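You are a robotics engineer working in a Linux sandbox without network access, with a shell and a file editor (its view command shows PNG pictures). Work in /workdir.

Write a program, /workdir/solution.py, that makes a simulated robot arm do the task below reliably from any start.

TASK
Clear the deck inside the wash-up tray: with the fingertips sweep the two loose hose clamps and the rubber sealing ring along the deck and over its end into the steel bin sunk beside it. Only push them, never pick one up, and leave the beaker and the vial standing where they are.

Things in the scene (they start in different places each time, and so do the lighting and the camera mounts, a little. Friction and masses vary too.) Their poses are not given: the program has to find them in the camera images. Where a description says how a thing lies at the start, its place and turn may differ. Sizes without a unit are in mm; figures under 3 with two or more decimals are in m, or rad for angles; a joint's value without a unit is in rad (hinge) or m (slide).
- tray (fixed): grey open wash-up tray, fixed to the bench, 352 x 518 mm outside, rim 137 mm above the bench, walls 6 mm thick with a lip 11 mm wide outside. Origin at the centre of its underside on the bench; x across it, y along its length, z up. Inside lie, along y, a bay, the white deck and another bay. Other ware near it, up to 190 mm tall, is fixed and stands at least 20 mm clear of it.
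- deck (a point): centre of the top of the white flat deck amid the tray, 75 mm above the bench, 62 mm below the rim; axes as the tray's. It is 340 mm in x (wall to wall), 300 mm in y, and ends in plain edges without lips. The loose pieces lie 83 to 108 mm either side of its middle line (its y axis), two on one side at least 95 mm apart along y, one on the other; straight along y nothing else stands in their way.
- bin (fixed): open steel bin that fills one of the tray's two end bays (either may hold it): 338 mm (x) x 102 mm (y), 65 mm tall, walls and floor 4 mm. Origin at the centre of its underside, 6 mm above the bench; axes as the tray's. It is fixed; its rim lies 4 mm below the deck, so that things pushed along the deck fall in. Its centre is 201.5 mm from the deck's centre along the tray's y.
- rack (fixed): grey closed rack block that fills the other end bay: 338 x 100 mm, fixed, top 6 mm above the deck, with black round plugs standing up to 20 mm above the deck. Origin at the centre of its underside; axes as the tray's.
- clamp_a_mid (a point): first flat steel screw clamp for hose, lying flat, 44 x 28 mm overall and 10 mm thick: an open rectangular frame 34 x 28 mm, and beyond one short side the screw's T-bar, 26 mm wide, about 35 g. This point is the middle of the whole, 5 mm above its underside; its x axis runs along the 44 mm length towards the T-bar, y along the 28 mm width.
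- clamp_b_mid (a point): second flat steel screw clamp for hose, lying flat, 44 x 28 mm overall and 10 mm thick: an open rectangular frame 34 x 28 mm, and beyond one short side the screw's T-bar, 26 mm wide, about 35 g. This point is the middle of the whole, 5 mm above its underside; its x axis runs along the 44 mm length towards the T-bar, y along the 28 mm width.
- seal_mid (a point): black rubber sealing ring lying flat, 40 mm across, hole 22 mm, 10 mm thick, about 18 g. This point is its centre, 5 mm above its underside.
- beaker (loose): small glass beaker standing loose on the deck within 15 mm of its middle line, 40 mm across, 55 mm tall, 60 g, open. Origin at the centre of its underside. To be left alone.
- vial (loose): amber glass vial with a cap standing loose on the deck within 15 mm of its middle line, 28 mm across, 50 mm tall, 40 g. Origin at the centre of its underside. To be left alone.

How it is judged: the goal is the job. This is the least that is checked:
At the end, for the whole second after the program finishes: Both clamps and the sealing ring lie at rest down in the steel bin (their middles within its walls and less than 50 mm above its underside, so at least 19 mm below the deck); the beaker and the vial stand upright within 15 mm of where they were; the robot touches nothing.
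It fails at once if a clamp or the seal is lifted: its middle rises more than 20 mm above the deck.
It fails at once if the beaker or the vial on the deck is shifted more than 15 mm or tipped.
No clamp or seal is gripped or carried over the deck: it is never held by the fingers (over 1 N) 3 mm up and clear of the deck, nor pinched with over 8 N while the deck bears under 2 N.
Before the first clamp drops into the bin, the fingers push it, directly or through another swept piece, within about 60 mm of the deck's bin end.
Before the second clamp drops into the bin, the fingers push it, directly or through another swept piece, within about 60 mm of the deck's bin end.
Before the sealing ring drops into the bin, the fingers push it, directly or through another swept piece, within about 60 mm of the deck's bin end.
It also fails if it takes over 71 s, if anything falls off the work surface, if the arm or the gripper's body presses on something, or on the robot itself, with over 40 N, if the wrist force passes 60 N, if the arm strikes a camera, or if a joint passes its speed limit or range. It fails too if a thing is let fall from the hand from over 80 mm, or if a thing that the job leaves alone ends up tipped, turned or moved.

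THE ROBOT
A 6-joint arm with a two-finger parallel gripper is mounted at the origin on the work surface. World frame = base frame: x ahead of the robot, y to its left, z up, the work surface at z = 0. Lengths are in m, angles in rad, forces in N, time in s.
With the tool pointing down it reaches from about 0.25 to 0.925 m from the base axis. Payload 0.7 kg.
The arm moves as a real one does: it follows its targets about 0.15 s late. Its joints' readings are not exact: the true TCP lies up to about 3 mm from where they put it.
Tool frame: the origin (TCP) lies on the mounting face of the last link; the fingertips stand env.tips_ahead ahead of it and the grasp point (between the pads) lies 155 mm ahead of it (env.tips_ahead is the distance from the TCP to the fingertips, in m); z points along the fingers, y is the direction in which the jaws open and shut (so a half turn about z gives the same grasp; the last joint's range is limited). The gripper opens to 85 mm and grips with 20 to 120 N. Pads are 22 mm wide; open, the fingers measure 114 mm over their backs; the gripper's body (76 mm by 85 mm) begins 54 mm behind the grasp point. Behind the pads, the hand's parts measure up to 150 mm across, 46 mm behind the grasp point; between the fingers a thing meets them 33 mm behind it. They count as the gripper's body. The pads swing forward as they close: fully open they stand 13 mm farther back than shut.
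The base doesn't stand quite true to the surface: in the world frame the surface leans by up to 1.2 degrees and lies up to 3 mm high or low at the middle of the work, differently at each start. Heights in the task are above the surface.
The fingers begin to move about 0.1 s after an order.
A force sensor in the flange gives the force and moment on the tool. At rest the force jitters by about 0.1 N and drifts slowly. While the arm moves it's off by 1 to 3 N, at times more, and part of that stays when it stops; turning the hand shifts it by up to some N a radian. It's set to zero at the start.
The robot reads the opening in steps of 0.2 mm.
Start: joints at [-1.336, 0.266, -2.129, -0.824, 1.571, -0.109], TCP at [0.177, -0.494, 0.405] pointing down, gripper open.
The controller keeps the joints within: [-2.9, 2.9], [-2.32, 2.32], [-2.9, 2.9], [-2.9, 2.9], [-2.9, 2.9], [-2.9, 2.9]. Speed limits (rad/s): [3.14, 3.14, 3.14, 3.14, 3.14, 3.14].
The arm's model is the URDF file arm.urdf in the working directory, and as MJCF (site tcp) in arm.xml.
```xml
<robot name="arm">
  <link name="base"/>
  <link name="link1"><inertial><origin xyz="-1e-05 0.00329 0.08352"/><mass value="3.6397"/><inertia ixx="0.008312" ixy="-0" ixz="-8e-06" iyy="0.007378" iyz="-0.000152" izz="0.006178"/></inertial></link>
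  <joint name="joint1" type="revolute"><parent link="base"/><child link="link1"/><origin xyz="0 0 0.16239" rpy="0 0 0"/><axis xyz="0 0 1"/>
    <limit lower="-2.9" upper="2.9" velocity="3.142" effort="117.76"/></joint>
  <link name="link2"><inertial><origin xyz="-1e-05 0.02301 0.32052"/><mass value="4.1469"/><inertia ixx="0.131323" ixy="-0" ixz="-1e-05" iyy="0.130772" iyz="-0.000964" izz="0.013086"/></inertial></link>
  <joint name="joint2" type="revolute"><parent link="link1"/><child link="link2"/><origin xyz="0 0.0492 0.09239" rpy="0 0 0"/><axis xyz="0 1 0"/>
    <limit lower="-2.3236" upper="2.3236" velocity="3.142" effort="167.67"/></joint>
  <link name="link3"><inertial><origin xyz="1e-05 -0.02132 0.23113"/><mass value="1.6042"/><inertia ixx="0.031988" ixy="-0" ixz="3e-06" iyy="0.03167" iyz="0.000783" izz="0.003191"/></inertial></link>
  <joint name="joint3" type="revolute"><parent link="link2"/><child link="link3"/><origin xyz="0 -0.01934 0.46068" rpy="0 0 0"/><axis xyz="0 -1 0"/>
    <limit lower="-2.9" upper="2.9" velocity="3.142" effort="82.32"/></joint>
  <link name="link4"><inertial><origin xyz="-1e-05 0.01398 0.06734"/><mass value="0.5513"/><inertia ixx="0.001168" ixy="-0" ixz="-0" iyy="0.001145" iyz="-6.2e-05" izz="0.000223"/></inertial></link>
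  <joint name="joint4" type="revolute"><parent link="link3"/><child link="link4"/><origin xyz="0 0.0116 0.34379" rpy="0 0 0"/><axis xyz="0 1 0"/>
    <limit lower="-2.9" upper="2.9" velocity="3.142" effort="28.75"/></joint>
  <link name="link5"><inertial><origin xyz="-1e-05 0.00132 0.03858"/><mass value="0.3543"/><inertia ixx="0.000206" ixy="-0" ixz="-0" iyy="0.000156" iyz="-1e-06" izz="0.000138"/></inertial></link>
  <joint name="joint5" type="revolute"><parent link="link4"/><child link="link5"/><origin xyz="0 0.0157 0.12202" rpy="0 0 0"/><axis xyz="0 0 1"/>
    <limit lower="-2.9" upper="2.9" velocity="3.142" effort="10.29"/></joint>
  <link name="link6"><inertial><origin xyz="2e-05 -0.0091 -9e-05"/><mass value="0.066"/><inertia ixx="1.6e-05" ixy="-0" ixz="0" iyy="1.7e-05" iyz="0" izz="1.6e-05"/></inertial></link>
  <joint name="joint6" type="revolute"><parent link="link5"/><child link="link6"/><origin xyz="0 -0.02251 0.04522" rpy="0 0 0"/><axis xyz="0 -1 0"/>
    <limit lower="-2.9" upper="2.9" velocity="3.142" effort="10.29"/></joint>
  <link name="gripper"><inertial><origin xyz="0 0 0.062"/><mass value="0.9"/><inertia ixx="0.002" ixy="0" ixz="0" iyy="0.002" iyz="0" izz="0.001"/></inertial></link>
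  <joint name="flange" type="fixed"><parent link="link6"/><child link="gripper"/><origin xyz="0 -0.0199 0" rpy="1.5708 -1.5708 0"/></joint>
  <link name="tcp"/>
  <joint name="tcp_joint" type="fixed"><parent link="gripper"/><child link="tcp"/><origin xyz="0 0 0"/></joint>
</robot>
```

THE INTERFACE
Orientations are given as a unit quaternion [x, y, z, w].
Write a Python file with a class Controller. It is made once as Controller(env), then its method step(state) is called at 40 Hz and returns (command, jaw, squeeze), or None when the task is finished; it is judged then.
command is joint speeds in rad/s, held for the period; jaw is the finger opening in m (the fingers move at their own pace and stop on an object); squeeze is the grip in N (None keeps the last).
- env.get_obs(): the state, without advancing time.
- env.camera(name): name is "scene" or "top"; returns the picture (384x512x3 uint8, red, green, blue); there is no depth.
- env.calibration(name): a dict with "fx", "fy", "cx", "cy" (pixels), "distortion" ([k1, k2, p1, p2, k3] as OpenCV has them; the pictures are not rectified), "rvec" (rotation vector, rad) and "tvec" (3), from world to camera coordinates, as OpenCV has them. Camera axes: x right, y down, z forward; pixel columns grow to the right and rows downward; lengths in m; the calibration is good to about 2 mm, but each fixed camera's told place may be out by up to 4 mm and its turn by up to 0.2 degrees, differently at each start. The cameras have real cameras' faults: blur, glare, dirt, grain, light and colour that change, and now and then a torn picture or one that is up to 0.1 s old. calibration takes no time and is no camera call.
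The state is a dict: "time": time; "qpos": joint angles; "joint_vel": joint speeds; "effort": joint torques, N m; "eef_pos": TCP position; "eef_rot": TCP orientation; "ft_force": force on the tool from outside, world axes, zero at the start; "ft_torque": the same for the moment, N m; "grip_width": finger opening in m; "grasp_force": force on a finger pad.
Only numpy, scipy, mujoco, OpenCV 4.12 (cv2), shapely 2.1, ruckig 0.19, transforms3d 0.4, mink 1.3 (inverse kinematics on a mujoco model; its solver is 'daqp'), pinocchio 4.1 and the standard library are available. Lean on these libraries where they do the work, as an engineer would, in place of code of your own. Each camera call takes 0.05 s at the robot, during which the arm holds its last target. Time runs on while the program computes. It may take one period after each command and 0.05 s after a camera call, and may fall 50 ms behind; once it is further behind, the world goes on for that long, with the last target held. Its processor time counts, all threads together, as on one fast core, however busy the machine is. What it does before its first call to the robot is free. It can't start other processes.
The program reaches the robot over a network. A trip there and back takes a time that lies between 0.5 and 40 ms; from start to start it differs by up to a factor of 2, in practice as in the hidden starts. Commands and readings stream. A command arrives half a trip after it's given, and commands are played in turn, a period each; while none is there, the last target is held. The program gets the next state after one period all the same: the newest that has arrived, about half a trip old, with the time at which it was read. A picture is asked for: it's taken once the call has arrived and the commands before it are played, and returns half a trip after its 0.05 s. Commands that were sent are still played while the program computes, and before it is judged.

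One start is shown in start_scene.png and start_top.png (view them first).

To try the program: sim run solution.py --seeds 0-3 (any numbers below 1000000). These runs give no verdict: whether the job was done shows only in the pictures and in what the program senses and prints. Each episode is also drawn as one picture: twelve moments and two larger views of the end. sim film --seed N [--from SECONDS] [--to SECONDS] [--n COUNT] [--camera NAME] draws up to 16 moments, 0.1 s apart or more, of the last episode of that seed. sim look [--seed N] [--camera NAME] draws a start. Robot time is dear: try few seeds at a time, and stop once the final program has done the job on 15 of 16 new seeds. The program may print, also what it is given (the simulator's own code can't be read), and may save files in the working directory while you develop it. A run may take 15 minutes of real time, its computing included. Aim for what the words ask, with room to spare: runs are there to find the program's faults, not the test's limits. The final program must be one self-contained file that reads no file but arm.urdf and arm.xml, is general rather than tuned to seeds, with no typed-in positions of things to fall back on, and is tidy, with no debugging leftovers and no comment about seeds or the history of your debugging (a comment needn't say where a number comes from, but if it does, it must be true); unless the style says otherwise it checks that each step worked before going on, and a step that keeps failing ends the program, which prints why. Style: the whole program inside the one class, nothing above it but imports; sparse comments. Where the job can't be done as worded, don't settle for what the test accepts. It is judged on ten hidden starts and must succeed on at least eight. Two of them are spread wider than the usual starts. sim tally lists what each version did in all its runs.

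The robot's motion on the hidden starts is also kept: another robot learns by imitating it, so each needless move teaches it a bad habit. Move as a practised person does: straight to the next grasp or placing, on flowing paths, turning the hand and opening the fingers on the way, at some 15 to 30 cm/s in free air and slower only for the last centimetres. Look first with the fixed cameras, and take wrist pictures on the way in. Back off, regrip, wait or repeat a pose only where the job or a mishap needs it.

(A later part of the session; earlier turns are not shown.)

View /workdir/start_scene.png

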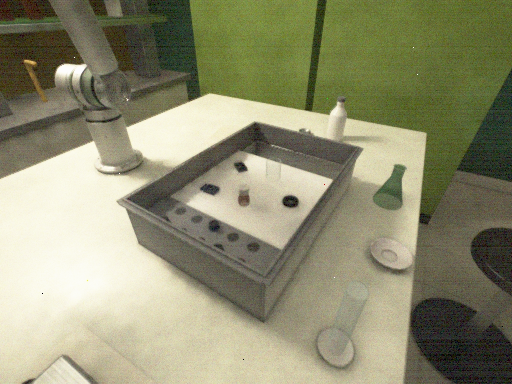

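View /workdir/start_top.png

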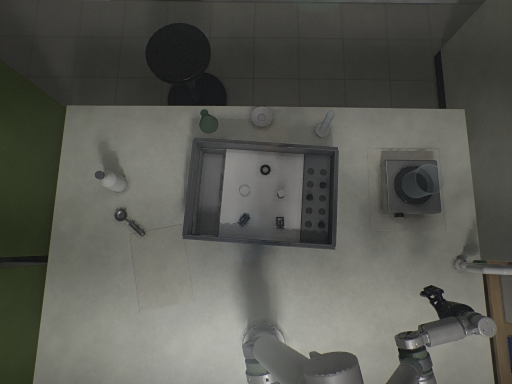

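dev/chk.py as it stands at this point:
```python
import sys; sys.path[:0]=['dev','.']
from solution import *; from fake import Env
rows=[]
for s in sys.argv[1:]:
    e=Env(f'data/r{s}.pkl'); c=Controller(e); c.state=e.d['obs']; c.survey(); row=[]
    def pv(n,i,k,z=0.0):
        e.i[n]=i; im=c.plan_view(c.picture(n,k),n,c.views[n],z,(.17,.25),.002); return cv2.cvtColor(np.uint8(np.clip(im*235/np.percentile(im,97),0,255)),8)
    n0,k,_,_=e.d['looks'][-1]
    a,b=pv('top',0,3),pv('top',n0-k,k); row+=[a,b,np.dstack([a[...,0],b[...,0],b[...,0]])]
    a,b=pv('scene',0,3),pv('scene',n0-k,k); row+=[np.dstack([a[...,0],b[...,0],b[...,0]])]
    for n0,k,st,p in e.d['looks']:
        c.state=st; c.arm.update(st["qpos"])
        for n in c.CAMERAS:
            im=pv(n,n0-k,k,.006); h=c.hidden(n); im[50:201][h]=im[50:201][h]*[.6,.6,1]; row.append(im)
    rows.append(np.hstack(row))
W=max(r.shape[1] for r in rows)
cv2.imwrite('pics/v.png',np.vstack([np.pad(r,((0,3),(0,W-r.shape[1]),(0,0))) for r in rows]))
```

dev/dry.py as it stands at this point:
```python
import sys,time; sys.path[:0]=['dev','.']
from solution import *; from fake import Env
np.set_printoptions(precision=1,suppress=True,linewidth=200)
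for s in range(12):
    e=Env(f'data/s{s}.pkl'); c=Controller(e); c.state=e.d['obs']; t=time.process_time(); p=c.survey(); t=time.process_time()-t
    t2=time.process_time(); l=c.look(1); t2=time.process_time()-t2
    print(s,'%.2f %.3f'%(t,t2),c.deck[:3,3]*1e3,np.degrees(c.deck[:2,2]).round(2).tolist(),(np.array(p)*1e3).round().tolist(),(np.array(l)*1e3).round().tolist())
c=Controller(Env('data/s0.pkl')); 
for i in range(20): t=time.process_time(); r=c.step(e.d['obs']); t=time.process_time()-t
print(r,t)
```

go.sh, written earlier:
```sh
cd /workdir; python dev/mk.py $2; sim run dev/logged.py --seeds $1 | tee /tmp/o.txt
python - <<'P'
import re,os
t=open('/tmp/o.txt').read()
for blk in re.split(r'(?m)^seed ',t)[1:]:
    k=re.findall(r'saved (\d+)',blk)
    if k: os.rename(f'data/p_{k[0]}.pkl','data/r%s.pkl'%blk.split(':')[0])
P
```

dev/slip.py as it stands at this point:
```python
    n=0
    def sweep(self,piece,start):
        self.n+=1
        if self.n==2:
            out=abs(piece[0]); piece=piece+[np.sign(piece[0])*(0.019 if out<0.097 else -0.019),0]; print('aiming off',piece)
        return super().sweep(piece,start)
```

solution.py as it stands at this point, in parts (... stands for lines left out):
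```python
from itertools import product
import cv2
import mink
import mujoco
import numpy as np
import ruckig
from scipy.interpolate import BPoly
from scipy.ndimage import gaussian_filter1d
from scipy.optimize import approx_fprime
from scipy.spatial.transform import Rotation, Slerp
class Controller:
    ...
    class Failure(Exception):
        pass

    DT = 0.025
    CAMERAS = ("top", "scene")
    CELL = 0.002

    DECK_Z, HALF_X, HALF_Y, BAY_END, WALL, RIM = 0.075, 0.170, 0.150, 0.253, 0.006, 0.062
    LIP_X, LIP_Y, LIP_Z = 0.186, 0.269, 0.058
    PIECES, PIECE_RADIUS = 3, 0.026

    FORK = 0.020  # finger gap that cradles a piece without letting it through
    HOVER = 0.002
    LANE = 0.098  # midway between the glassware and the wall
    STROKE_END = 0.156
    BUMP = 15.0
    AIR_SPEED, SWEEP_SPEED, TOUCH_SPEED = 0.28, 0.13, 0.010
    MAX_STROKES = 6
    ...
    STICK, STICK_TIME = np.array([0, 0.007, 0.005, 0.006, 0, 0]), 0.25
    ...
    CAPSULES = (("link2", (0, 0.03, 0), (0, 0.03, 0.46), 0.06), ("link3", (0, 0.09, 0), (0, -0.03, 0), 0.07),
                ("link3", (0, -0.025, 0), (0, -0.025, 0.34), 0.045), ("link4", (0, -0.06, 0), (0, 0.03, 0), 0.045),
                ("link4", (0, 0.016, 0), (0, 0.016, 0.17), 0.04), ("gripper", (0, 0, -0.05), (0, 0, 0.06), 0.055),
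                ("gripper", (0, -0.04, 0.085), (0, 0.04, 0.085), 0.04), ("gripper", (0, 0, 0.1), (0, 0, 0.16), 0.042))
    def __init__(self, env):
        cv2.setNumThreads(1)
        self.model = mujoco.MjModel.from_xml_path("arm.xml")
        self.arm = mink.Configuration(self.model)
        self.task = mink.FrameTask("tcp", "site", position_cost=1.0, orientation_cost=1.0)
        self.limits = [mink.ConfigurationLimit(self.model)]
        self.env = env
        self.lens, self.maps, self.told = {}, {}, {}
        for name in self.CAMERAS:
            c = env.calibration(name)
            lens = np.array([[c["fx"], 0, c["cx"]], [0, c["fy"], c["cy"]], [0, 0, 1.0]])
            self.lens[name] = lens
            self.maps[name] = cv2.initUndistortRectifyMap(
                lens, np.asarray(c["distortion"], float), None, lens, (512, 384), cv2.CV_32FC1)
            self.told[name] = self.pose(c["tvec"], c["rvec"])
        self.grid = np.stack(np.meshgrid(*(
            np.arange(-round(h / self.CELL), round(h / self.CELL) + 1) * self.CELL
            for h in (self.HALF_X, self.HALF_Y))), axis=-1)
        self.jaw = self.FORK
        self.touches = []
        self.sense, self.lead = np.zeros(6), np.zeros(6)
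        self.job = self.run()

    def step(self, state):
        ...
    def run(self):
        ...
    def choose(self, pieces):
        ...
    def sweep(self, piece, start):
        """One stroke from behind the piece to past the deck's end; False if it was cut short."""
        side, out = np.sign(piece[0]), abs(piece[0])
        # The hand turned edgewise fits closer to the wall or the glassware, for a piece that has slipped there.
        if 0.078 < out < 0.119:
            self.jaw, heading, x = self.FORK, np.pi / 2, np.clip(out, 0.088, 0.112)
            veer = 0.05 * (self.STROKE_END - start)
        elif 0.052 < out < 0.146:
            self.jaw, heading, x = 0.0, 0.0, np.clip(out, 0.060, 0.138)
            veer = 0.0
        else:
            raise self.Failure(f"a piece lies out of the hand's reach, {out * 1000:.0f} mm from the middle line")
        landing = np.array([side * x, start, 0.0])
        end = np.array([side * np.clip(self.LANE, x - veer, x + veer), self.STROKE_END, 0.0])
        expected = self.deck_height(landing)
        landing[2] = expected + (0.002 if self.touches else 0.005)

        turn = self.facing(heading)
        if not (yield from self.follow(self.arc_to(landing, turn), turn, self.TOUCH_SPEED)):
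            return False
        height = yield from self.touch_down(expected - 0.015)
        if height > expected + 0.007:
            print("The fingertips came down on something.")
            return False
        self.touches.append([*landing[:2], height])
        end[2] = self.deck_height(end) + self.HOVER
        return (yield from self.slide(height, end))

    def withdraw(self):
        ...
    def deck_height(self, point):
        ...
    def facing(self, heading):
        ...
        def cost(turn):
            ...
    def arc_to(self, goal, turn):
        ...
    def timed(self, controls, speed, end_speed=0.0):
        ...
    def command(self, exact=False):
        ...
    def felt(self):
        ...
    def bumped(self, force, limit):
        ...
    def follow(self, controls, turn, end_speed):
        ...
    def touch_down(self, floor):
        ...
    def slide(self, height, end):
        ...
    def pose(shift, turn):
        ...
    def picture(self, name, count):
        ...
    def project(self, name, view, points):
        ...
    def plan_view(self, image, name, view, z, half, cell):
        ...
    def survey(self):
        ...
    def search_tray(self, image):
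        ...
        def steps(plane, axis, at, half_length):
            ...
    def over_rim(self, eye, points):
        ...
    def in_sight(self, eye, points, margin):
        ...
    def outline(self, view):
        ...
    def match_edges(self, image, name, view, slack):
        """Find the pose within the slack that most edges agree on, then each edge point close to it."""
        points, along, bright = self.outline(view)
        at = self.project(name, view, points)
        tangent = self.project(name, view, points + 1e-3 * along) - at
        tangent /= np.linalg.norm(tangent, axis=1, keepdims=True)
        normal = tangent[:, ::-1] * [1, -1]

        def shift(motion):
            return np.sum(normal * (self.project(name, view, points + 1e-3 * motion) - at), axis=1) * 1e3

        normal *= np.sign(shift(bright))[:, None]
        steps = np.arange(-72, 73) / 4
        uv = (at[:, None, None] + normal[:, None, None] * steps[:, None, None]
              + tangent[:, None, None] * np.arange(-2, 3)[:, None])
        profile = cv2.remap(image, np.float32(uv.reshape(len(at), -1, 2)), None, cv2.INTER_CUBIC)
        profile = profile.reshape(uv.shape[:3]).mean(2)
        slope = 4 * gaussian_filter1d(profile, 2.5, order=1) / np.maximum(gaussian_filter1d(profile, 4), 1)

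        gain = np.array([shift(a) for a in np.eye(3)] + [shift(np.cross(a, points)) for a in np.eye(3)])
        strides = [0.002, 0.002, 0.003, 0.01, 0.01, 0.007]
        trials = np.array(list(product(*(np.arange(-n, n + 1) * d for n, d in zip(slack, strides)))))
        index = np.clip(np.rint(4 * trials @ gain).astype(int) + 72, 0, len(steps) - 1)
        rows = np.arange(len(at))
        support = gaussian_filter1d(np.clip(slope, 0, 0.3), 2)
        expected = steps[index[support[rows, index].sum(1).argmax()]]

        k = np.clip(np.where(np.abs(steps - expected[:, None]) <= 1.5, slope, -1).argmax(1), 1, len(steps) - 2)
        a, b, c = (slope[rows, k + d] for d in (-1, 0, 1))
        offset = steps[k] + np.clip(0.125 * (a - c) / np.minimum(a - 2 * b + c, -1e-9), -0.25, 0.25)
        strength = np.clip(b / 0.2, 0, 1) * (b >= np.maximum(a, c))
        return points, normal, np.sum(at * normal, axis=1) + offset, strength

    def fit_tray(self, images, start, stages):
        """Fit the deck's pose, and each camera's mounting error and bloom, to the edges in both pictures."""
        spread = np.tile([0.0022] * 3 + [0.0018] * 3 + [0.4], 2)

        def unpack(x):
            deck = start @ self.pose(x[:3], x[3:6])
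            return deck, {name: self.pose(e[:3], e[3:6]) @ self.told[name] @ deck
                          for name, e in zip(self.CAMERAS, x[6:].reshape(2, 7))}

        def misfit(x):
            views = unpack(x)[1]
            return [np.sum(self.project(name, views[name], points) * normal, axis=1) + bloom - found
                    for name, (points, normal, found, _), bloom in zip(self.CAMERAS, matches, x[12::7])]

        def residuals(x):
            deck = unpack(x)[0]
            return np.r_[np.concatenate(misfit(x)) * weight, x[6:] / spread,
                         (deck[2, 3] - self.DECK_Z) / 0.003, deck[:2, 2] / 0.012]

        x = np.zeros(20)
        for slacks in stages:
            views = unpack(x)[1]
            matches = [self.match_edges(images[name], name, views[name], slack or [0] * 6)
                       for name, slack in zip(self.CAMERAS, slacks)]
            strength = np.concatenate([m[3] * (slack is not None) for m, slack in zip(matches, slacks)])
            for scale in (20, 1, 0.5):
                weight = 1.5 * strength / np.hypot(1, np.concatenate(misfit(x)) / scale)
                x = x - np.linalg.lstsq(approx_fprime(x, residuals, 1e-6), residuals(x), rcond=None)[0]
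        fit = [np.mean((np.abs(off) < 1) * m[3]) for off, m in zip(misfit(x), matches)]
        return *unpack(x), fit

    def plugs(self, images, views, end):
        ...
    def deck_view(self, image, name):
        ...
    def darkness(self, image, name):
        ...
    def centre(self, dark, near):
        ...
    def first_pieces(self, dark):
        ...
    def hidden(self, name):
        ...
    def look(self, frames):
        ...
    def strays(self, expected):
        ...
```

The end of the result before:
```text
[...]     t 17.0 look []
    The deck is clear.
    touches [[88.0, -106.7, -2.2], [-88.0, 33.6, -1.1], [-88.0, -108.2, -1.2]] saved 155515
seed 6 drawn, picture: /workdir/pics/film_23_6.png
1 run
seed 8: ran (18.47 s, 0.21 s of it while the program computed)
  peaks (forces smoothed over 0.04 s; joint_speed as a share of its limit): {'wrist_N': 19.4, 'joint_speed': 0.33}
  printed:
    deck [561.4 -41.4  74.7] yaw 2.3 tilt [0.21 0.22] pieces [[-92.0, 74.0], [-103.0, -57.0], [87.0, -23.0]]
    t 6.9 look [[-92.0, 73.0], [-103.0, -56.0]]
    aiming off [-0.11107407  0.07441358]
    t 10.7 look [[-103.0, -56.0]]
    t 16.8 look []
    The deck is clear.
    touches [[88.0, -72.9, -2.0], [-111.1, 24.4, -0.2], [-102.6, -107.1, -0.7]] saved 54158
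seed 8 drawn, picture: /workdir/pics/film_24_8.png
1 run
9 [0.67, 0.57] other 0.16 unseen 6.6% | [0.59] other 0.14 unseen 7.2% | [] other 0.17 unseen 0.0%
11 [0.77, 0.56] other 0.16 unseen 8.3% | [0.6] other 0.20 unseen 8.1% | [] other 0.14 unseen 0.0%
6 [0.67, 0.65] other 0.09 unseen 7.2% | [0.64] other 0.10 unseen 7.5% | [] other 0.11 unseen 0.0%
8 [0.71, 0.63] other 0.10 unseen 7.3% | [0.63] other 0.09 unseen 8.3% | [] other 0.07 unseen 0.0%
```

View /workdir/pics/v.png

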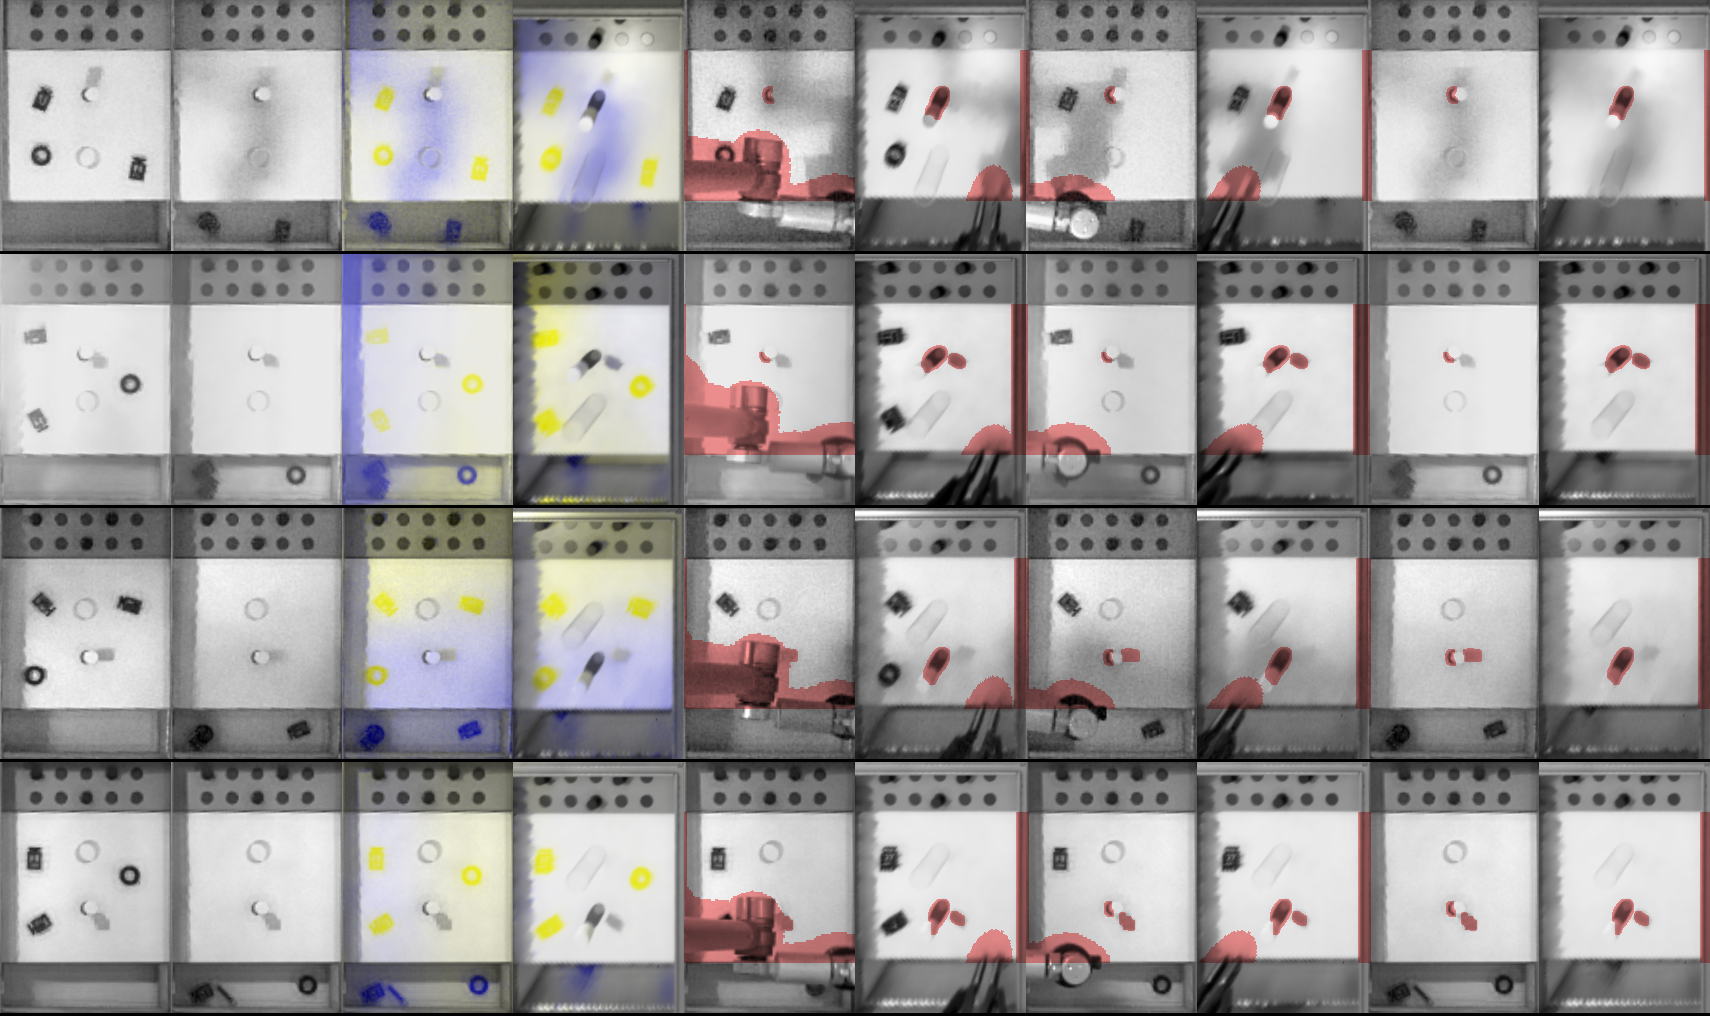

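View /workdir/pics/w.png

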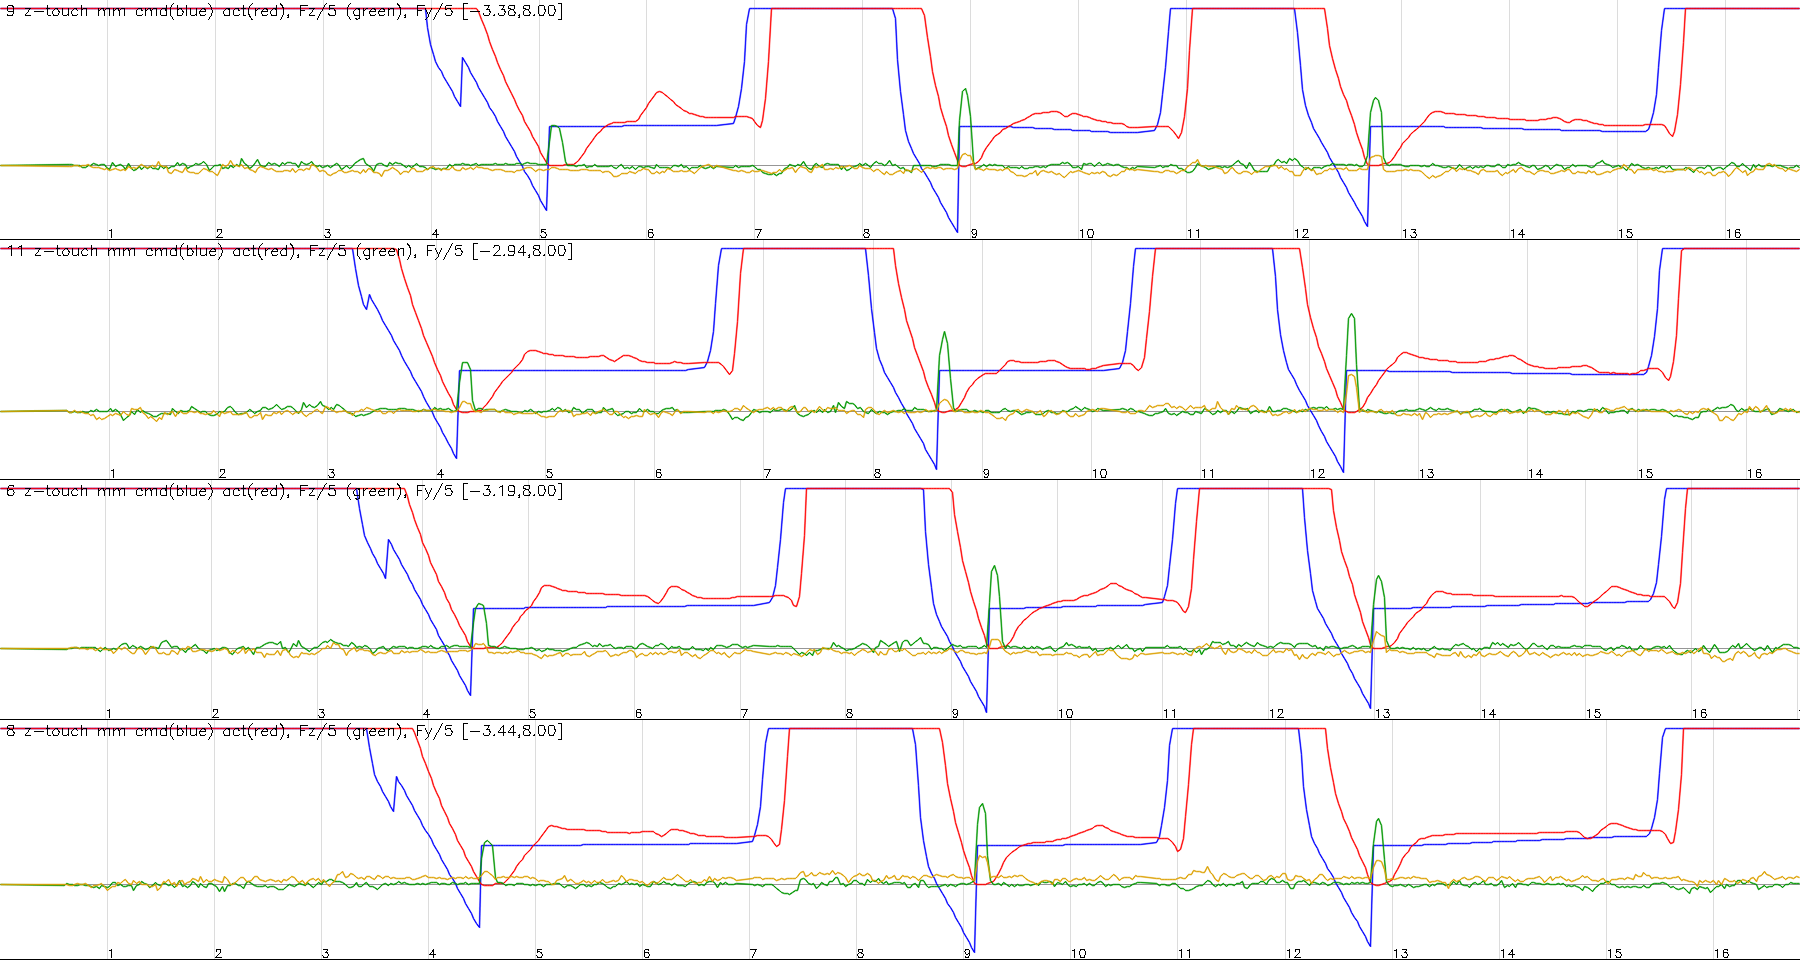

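```bash
cd /workdir; sed -i 's/(0.002 if self.touches else 0.005)/(0.003 if self.touches else 0.005)/' solution.py
cat > dev/slip.py <<'E'
    n=0
    def sweep(self,piece,start):
        self.n+=1; self.LANE=0.098
        if self.n==1:
            out=abs(piece[0]); self.LANE=0.115 if out<0.097 else 0.080; piece=np.array([np.sign(piece[0])*self.LANE,piece[1]]); print('aiming off',piece)
        r=yield from super().sweep(piece,start); self.LANE=0.098
        return r
E
bash dev/go.sh 4 dev/slip.py; bash dev/go.sh 7 dev/slip.py; python dev/chk.py 4 7; python - <<'E'
import cv2; im=cv2.imread('/workdir/pics/v.png'); cv2.imwrite('/workdir/pics/v.png',np.vstack([im[:,:1710],np.pad(im[:,1710:3420],((0,0),(0,1710-im[:,1710:3420].shape[1]),(0,0)))]) if (np:=__import__('numpy')) else 0)
E
```

View /workdir/pics/v.png

```text
seed 4: ran (26.23 s, 0.17 s of it while the program computed)
  peaks (forces smoothed over 0.04 s; joint_speed as a share of its limit): {'wrist_N': 23.95, 'joint_speed': 0.62}
  printed:
    deck [547.7 115.7  76. ] yaw 176.6 tilt [0.98 0.29] pieces [[-107.0, -29.0], [88.0, 51.0], [84.0, -57.0]]
    aiming off [-0.08      -0.0285971]
    t 7.4 look [[-132.0, 58.0], [85.0, -57.0], [90.0, 50.0]]
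    t 7.4 look [[-132.0, 58.0], [85.0, -57.0], [90.0, 50.0]]
    t 9.4 look [[-132.0, 57.0], [85.0, -56.0], [87.0, 51.0]]
    t 14.2 look [[88.0, 51.0], [85.0, -56.0]]
    t 18.4 look [[85.0, -55.0]]
    t 24.6 look []
    The deck is clear.
    touches [[-88.0, -78.6, 0.4], [-131.9, 7.2, 0.3], [88.0, 1.3, 0.2], [88.0, -106.0, 0.2]] saved 84810
seed 4 drawn, picture: /workdir/pics/film_25_4.png
1 run
seed 7: ran (26.5 s, 0.23 s of it while the program computed)
  peaks (forces smoothed over 0.04 s; joint_speed as a share of its limit): {'wrist_N': 18.65, 'joint_speed': 0.62}
  printed:
    deck [605.9  79.6  78. ] yaw 177.8 tilt [-0.62 -0.8 ] pieces [[96.0, 69.0], [88.0, -75.0], [-87.0, -21.0]]
    aiming off [-0.115      -0.02066013]
    t 7.7 look [[97.0, 69.0], [88.0, -74.0], [-74.0, 34.0]]
    t 7.7 look [[97.0, 69.0], [89.0, -74.0], [-74.0, 34.0]]
    t 9.8 look [[96.0, 69.0], [88.0, -75.0], [-75.0, 35.0]]
    t 14.7 look [[96.0, 71.0], [88.0, -75.0]]
    t 18.5 look [[88.0, -75.0]]
    t 24.8 look []
    The deck is clear.
    touches [[-112.0, -70.7, -2.0], [-75.1, -15.1, -2.0], [96.3, 19.4, -0.9], [88.2, -124.6, -0.8]] saved 69451
seed 7 drawn, picture: /workdir/pics/film_26_7.png
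1 run
```

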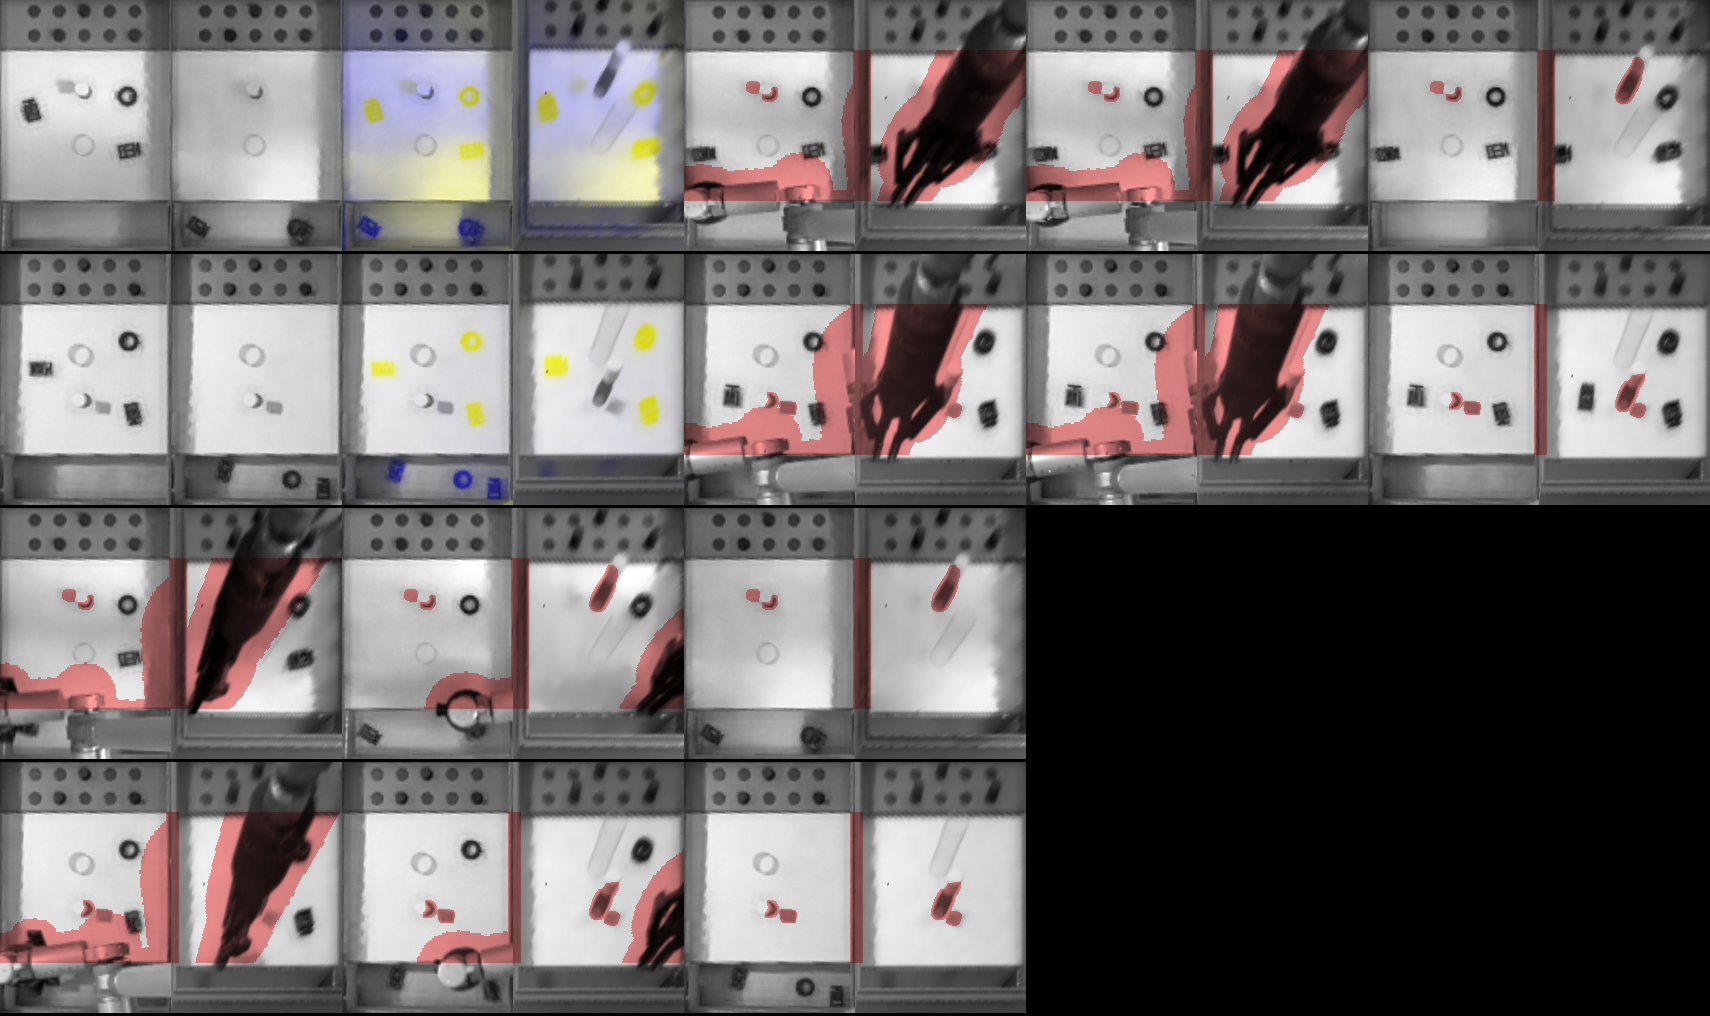

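```bash
cd /workdir; python - <<'E'
s=open('solution.py').read()
def rep(a,b):
    global s
    assert s.count(a)==1,(s.count(a),a); s=s.replace(a,b)
rep("    LIP_X, LIP_Y, LIP_Z = 0.186, 0.269, 0.058\n","    LIP_X, LIP_Y, LIP_Z = 0.186, 0.269, 0.058  # the lip's outer edge as it shows in pictures\n")
rep('''        """Find the pose within the slack that most edges agree on, then each edge point close to it."""
''','''        """Find the pose that most edges agree on, then each edge point close to it.

        The slack is the number of strides to search each way in x, y, z and about them.
        """
''')
rep('''        """Fit the deck's pose, and each camera's mounting error and bloom, to the edges in both pictures."""
''','''        """Fit the deck's pose, and each camera's mounting error and bloom, to the edges in the pictures.

        Each stage gives a slack for each camera, or None to leave that camera out.
        """
''')
rep('''        self.touches = []
''','''        self.touches = []
        self.unloaded = 0.0
''')
open('solution.py','w').write(s)
E
sed -n 1,275p solution.py; awk 'length>120' solution.py; OMP_NUM_THREADS=1 python dev/dry.py | cut -c1-170
```

```text
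from itertools import product

import cv2
import mink
import mujoco
import numpy as np
import ruckig
from scipy.interpolate import BPoly
from scipy.ndimage import gaussian_filter1d
from scipy.optimize import approx_fprime
from scipy.spatial.transform import Rotation, Slerp


class Controller:
    """Sweeps the loose pieces off the deck into the bin, one fingertip stroke each.

    Places are in the deck frame: origin at the centre of the deck's top, +y towards the bin, z up.
    """

    class Failure(Exception):
        pass

    DT = 0.025
    CAMERAS = ("top", "scene")
    CELL = 0.002

    DECK_Z, HALF_X, HALF_Y, BAY_END, WALL, RIM = 0.075, 0.170, 0.150, 0.253, 0.006, 0.062
    LIP_X, LIP_Y, LIP_Z = 0.186, 0.269, 0.058  # the lip's outer edge as it shows in pictures
    PIECES, PIECE_RADIUS = 3, 0.026

    FORK = 0.020  # finger gap that cradles a piece without letting it through
    HOVER = 0.002
    LANE = 0.098  # midway between the glassware and the wall
    STROKE_END = 0.156
    BUMP = 15.0
    AIR_SPEED, SWEEP_SPEED, TOUCH_SPEED = 0.28, 0.13, 0.010
    MAX_STROKES = 6
    # A joint that reverses sticks for about this angle; its servo makes that up with this time constant.
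    STICK, STICK_TIME = np.array([0, 0.007, 0.005, 0.006, 0, 0]), 0.25
    # The arm's outline as capsules: body, both ends in its frame, radius.
    CAPSULES = (("link2", (0, 0.03, 0), (0, 0.03, 0.46), 0.06), ("link3", (0, 0.09, 0), (0, -0.03, 0), 0.07),
                ("link3", (0, -0.025, 0), (0, -0.025, 0.34), 0.045), ("link4", (0, -0.06, 0), (0, 0.03, 0), 0.045),
                ("link4", (0, 0.016, 0), (0, 0.016, 0.17), 0.04), ("gripper", (0, 0, -0.05), (0, 0, 0.06), 0.055),
                ("gripper", (0, -0.04, 0.085), (0, 0.04, 0.085), 0.04), ("gripper", (0, 0, 0.1), (0, 0, 0.16), 0.042))

    def __init__(self, env):
        cv2.setNumThreads(1)
        self.model = mujoco.MjModel.from_xml_path("arm.xml")
        self.arm = mink.Configuration(self.model)
        self.task = mink.FrameTask("tcp", "site", position_cost=1.0, orientation_cost=1.0)
        self.limits = [mink.ConfigurationLimit(self.model)]
        self.env = env
        self.lens, self.maps, self.told = {}, {}, {}
        for name in self.CAMERAS:
            c = env.calibration(name)
            lens = np.array([[c["fx"], 0, c["cx"]], [0, c["fy"], c["cy"]], [0, 0, 1.0]])
            self.lens[name] = lens
            self.maps[name] = cv2.initUndistortRectifyMap(
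                lens, np.asarray(c["distortion"], float), None, lens, (512, 384), cv2.CV_32FC1)
            self.told[name] = self.pose(c["tvec"], c["rvec"])
        self.grid = np.stack(np.meshgrid(*(
            np.arange(-round(h / self.CELL), round(h / self.CELL) + 1) * self.CELL
            for h in (self.HALF_X, self.HALF_Y))), axis=-1)
        self.jaw = self.FORK
        self.touches = []
        self.unloaded = 0.0
        self.sense, self.lead = np.zeros(6), np.zeros(6)
        self.job = self.run()

    def step(self, state):
        self.state = state
        try:
            return next(self.job), self.jaw, 20.0
        except StopIteration:
            return None
        except self.Failure as why:
            print(f"Stopped: {why}")
            return None

    # The job

    def run(self):
        pieces = self.survey()
        self.arm.update(self.state["qpos"])
        hand = np.linalg.inv(self.deck) @ self.arm.get_transform_frame_to_world("tcp", "site").as_matrix()
        self.tip = hand[:3, 3] + hand[:3, 2] * self.env.tips_ahead
        self.turn = Rotation.from_matrix(hand[:3, :3])
        self.near_side = np.sign(np.linalg.inv(self.deck)[0, 3])
        for _ in range(self.MAX_STROKES):
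            piece, start = self.choose(pieces)
            rest = [p for p in pieces if p is not piece]
            swept = yield from self.sweep(piece, start)
            if swept and rest and not self.strays(rest):
                pieces = rest
                continue
            yield from self.withdraw()
            pieces = self.look(3)
            if not pieces:
                print("The deck is clear.")
                return
        raise self.Failure(f"{len(pieces)} piece(s) still on the deck after {self.MAX_STROKES} strokes")

    def choose(self, pieces):
        """The next piece (far lane first, front one first) and the y at which to come down behind it."""
        options = []
        for piece in pieces:
            lane = [p[1] for p in pieces if p is not piece and abs(p[0] - piece[0]) < 0.06]
            behind = max([-self.HALF_Y] + [y + self.PIECE_RADIUS for y in lane if y < piece[1]])
            room = piece[1] - self.PIECE_RADIUS - behind
            start = piece[1] - self.PIECE_RADIUS - min(room / 2, 0.024)
            ahead = sum(y > piece[1] for y in lane)
            options.append(((room < 0.026, piece[0] * self.near_side > 0, ahead), piece, start))
        (cramped, _, _), piece, start = min(options, key=lambda option: option[0])
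        if cramped:
            raise self.Failure("no room for the fingers behind any piece")
        return piece, start

    def sweep(self, piece, start):
        """One stroke from behind the piece to past the deck's end; False if it was cut short."""
        side, out = np.sign(piece[0]), abs(piece[0])
        # The hand turned edgewise fits closer to the wall or the glassware, for a piece that has slipped there.
        if 0.078 < out < 0.119:
            self.jaw, heading, x = self.FORK, np.pi / 2, np.clip(out, 0.088, 0.112)
            veer = 0.05 * (self.STROKE_END - start)
        elif 0.052 < out < 0.146:
            self.jaw, heading, x = 0.0, 0.0, np.clip(out, 0.060, 0.138)
            veer = 0.0
        else:
            raise self.Failure(f"a piece lies out of the hand's reach, {out * 1000:.0f} mm from the middle line")
        landing = np.array([side * x, start, 0.0])
        end = np.array([side * np.clip(self.LANE, x - veer, x + veer), self.STROKE_END, 0.0])
        expected = self.deck_height(landing)
        landing[2] = expected + (0.003 if self.touches else 0.005)

        turn = self.facing(heading)
        if not (yield from self.follow(self.arc_to(landing, turn), turn, self.TOUCH_SPEED)):
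            return False
        height = yield from self.touch_down(expected - 0.015)
        if height > expected + 0.007:
            print("The fingertips came down on something.")
            return False
        self.touches.append([*landing[:2], height])
        end[2] = self.deck_height(end) + self.HOVER
        return (yield from self.slide(height, end))

    def withdraw(self):
        """Up and out beyond the bin, where the arm leaves the deck in view."""
        above = [*self.tip[:2], max(self.tip[2], 0.12)]
        park = [self.near_side * self.LANE, self.LIP_Y, 0.145]
        for self.tip, _ in self.timed([self.tip, above, above, park], self.AIR_SPEED):
            yield self.command()
        for _ in range(6):
            yield self.command()

    def deck_height(self, point):
        """Height of the deck as the arm feels it: the cameras' plane, corrected by the touches so far."""
        touches = np.reshape(self.touches, (-1, 3))
        rows = np.column_stack([touches[:, :2], np.ones(len(touches))])
        trust = np.diag((0.0004 / np.array([0.004, 0.004, 0.003])) ** 2)
        return np.linalg.solve(rows.T @ rows + trust, rows.T @ touches[:, 2]) @ [point[0], point[1], 1]

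    # Motion

    def facing(self, heading):
        """Fingers down on the deck's normal, by the half turn that is short and spares the last joint's range."""
        def cost(turn):
            swing = (turn * self.turn.inv()).as_rotvec()[2]
            return abs(swing) + 0.5 * abs(self.arm.q[5] - swing)

        return min((Rotation.from_euler("xz", [np.pi, heading + flip]) for flip in (0, np.pi)), key=cost)

    def arc_to(self, goal, turn):
        """Bezier control points of a path that clears everything on the way and ends straight down."""
        if self.tip[2] > self.RIM:
            above = [*goal[:2], self.tip[2]]
            return [self.tip, above, above, goal]
        same_lane = abs(goal[0] - self.tip[0]) < 0.03 and turn.approx_equal(self.turn, atol=0.01)
        lift = [0, 0, 0.055 if same_lane else 0.135]
        return [self.tip, self.tip + lift, goal + lift + [0, -0.015, 0], goal + [0, 0, 0.03], goal]

    def timed(self, controls, speed, end_speed=0.0):
        """Points a period apart on a Bezier curve, each with the share of the way covered."""
        curve = BPoly(np.array(controls, float)[:, None], [0, 1])
        u = np.linspace(0, 1, 300)
        length = np.r_[0, np.cumsum(np.linalg.norm(np.diff(curve(u), axis=0), axis=1))]
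        if length[-1] < 1e-4:
            return []
        plan, motion = ruckig.InputParameter(1), ruckig.Trajectory(1)
        plan.current_position, plan.target_position, plan.target_velocity = [0.0], [length[-1]], [end_speed]
        plan.max_velocity, plan.max_acceleration, plan.max_jerk = [speed], [0.8], [6.0]
        ruckig.Ruckig(1).calculate(plan, motion)
        times = np.linspace(0, motion.duration, int(np.ceil(motion.duration / self.DT)) + 1)[1:]
        way = np.array([motion.at_time(t)[0][0] for t in times])
        return list(zip(curve(np.interp(way, length, u)), way / length[-1]))

    def command(self, exact=False):
        """Joint speeds that bring the arm's target to the wanted fingertip pose in one period."""
        hand = self.pose(self.tip, self.turn.as_rotvec()) @ self.pose([0, 0, -self.env.tips_ahead], [0, 0, 0])
        self.task.set_target(mink.SE3.from_matrix(self.deck @ hand))
        before = self.arm.q
        for _ in range(2):
            speeds = mink.solve_ik(self.arm, [self.task], self.DT, "daqp", damping=1e-6, limits=self.limits)
            self.arm.integrate_inplace(speeds, self.DT)
        speeds = (self.arm.q - before) / self.DT
        speeds /= max(1.0, np.abs(speeds).max() / 2.0)
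        self.arm.update(before + speeds * self.DT)

        # Where the height must be exact, lead each reversing joint through its stick.
        sense = np.clip(self.sense + speeds * self.DT / 0.0006, -0.5, 0.5)
        change = exact * self.STICK * (sense - self.sense) - self.lead * self.DT / self.STICK_TIME
        self.sense, self.lead = sense, self.lead + change
        return speeds + change / self.DT

    def felt(self):
        """The measured fingertip position and wrist force."""
        turn = self.deck[:3, :3]
        tip = self.state["eef_pos"] + Rotation.from_quat(self.state["eef_rot"]).apply([0, 0, self.env.tips_ahead])
        return (tip - self.deck[:3, 3]) @ turn, self.state["ft_force"] @ turn

    def bumped(self, force, limit):
        """On too much force, give up the rest of the move."""
        if np.linalg.norm(force) < limit:
            return False
        print("The hand met something.")
        self.tip = self.felt()[0]
        return True

    def follow(self, controls, turn, end_speed):
        turning = Slerp([0, 1], Rotation.concatenate([self.turn, turn]))
        for self.tip, share in self.timed(controls, self.AIR_SPEED, end_speed):
            if self.bumped(self.felt()[1], self.BUMP):
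                return False
            share = min(share / 0.75, 1.0)
            self.turn = turning(min(share * share * (3 - 2 * share), 1.0))
            yield self.command()
        return True

    def touch_down(self, floor):
        """Sink until the fingertips meet something; returns their height there."""
        lifts = []
        while self.tip[2] > floor:
            tip, force = self.felt()
            lifts.append(force[2])
            self.unloaded = np.median(lifts[-10:])
            if len(lifts) > 3 and force[2] > self.unloaded + 4.5:
                return tip[2]
            self.tip = self.tip - [0, 0, self.TOUCH_SPEED * self.DT]
            yield self.command()
        raise self.Failure("the fingertips did not find the deck")

    def slide(self, height, end):
        """Lift the rubber pads off the deck, which they would bind on, and stroke along just above it."""
        self.tip = np.r_[self.tip[:2], height + self.HOVER]
        for _ in range(20):
            yield self.command(exact=True)
            if self.felt()[0][2] > height + 0.0005:
                break
        ease = 0.0
        for point, _ in self.timed([self.tip, end], self.SWEEP_SPEED):
            tip, force = self.felt()
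            if self.bumped(force, 2 * self.BUMP):
                return False
            if force[2] > self.unloaded + 4.5:
                ease = np.clip(tip[2] + self.HOVER - point[2], ease, 0.005)
            self.tip = point + [0, 0, ease]
            yield self.command(exact=True)
        return True

    # Finding the tray

    @staticmethod
    def pose(shift, turn):
        pose = np.eye(4)
        pose[:3, :3], pose[:3, 3] = cv2.Rodrigues(np.array(turn, float))[0], shift
        return pose
0 0.27 0.017 [555.1 -97.7  79. ] [0.27, -0.54] [[93.0, -61.0], [106.0, 62.0], [-87.0, -30.0]] [[94.0, -59.0], [106.0, 64.0], [-87.0, -28.0]]
1 0.26 0.018 [514.8 110.9  73.9] [1.03, 0.27] [[-91.0, 3.0], [96.0, -58.0], [88.0, 79.0]] [[-90.0, 4.0], [96.0, -57.0], [87.0, 81.0]]
2 0.24 0.017 [593.6 -19.9  75.9] [-0.17, -0.86] [[92.0, 73.0], [91.0, -65.0], [-97.0, -70.0]] [[91.0, 74.0], [90.0, -64.0], [-97.0, -68.0]]
3 0.25 0.018 [ 589.6 -101.8   76.1] [-0.78, 0.05] [[90.0, -77.0], [93.0, 60.0], [-107.0, 36.0]] [[91.0, -75.0], [94.0, 62.0], [-105.0, 37.0]]
4 0.28 0.019 [547.7 115.6  76. ] [0.98, 0.29] [[-107.0, -29.0], [88.0, 51.0], [84.0, -57.0]] [[-107.0, -28.0], [88.0, 52.0], [85.0, -56.0]]
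5 0.27 0.018 [519.2  86.4  74.7] [0.07, -0.79] [[-84.0, -55.0], [-95.0, 76.0], [89.0, 67.0]] [[-83.0, -56.0], [-96.0, 75.0], [89.0, 66.0]]
6 0.25 0.018 [563.6 -37.8  77.3] [0.77, -0.14] [[87.0, -57.0], [-85.0, -58.0], [-103.0, 84.0]] [[87.0, -57.0], [-84.0, -59.0], [-102.0, 83.0]]
7 0.25 0.017 [605.9  79.7  77.9] [-0.62, -0.8] [[96.0, 69.0], [88.0, -75.0], [-87.0, -21.0]] [[96.0, 69.0], [88.0, -75.0], [-88.0, -19.0]]
8 0.23 0.016 [561.4 -41.4  74.7] [0.21, 0.22] [[-92.0, 74.0], [-102.0, -57.0], [87.0, -23.0]] [[-92.0, 73.0], [-103.0, -56.0], [87.0, -24.0]]
9 0.26 0.015 [592.8   8.7  74.3] [0.57, 0.39] [[-89.0, 60.0], [103.0, 86.0], [-87.0, -52.0]] [[-90.0, 59.0], [103.0, 86.0], [-86.0, -54.0]]
10 0.24 0.017 [531.5  59.   77.1] [0.87, -0.21] [[-106.0, 34.0], [88.0, 57.0], [88.0, -56.0]] [[-106.0, 35.0], [89.0, 59.0], [88.0, -55.0]]
11 0.24 0.017 [ 517.  -100.2   72.5] [-0.25, 0.24] [[89.0, 10.0], [-95.0, 81.0], [-100.0, -85.0]] [[88.0, 9.0], [-95.0, 81.0], [-100.0, -85.0]]
(array([ 0.5, -0.2, -0.2, -0.1, -0. ,  0.6]), 0.02, 20.0) 0.0002665600000000268
```

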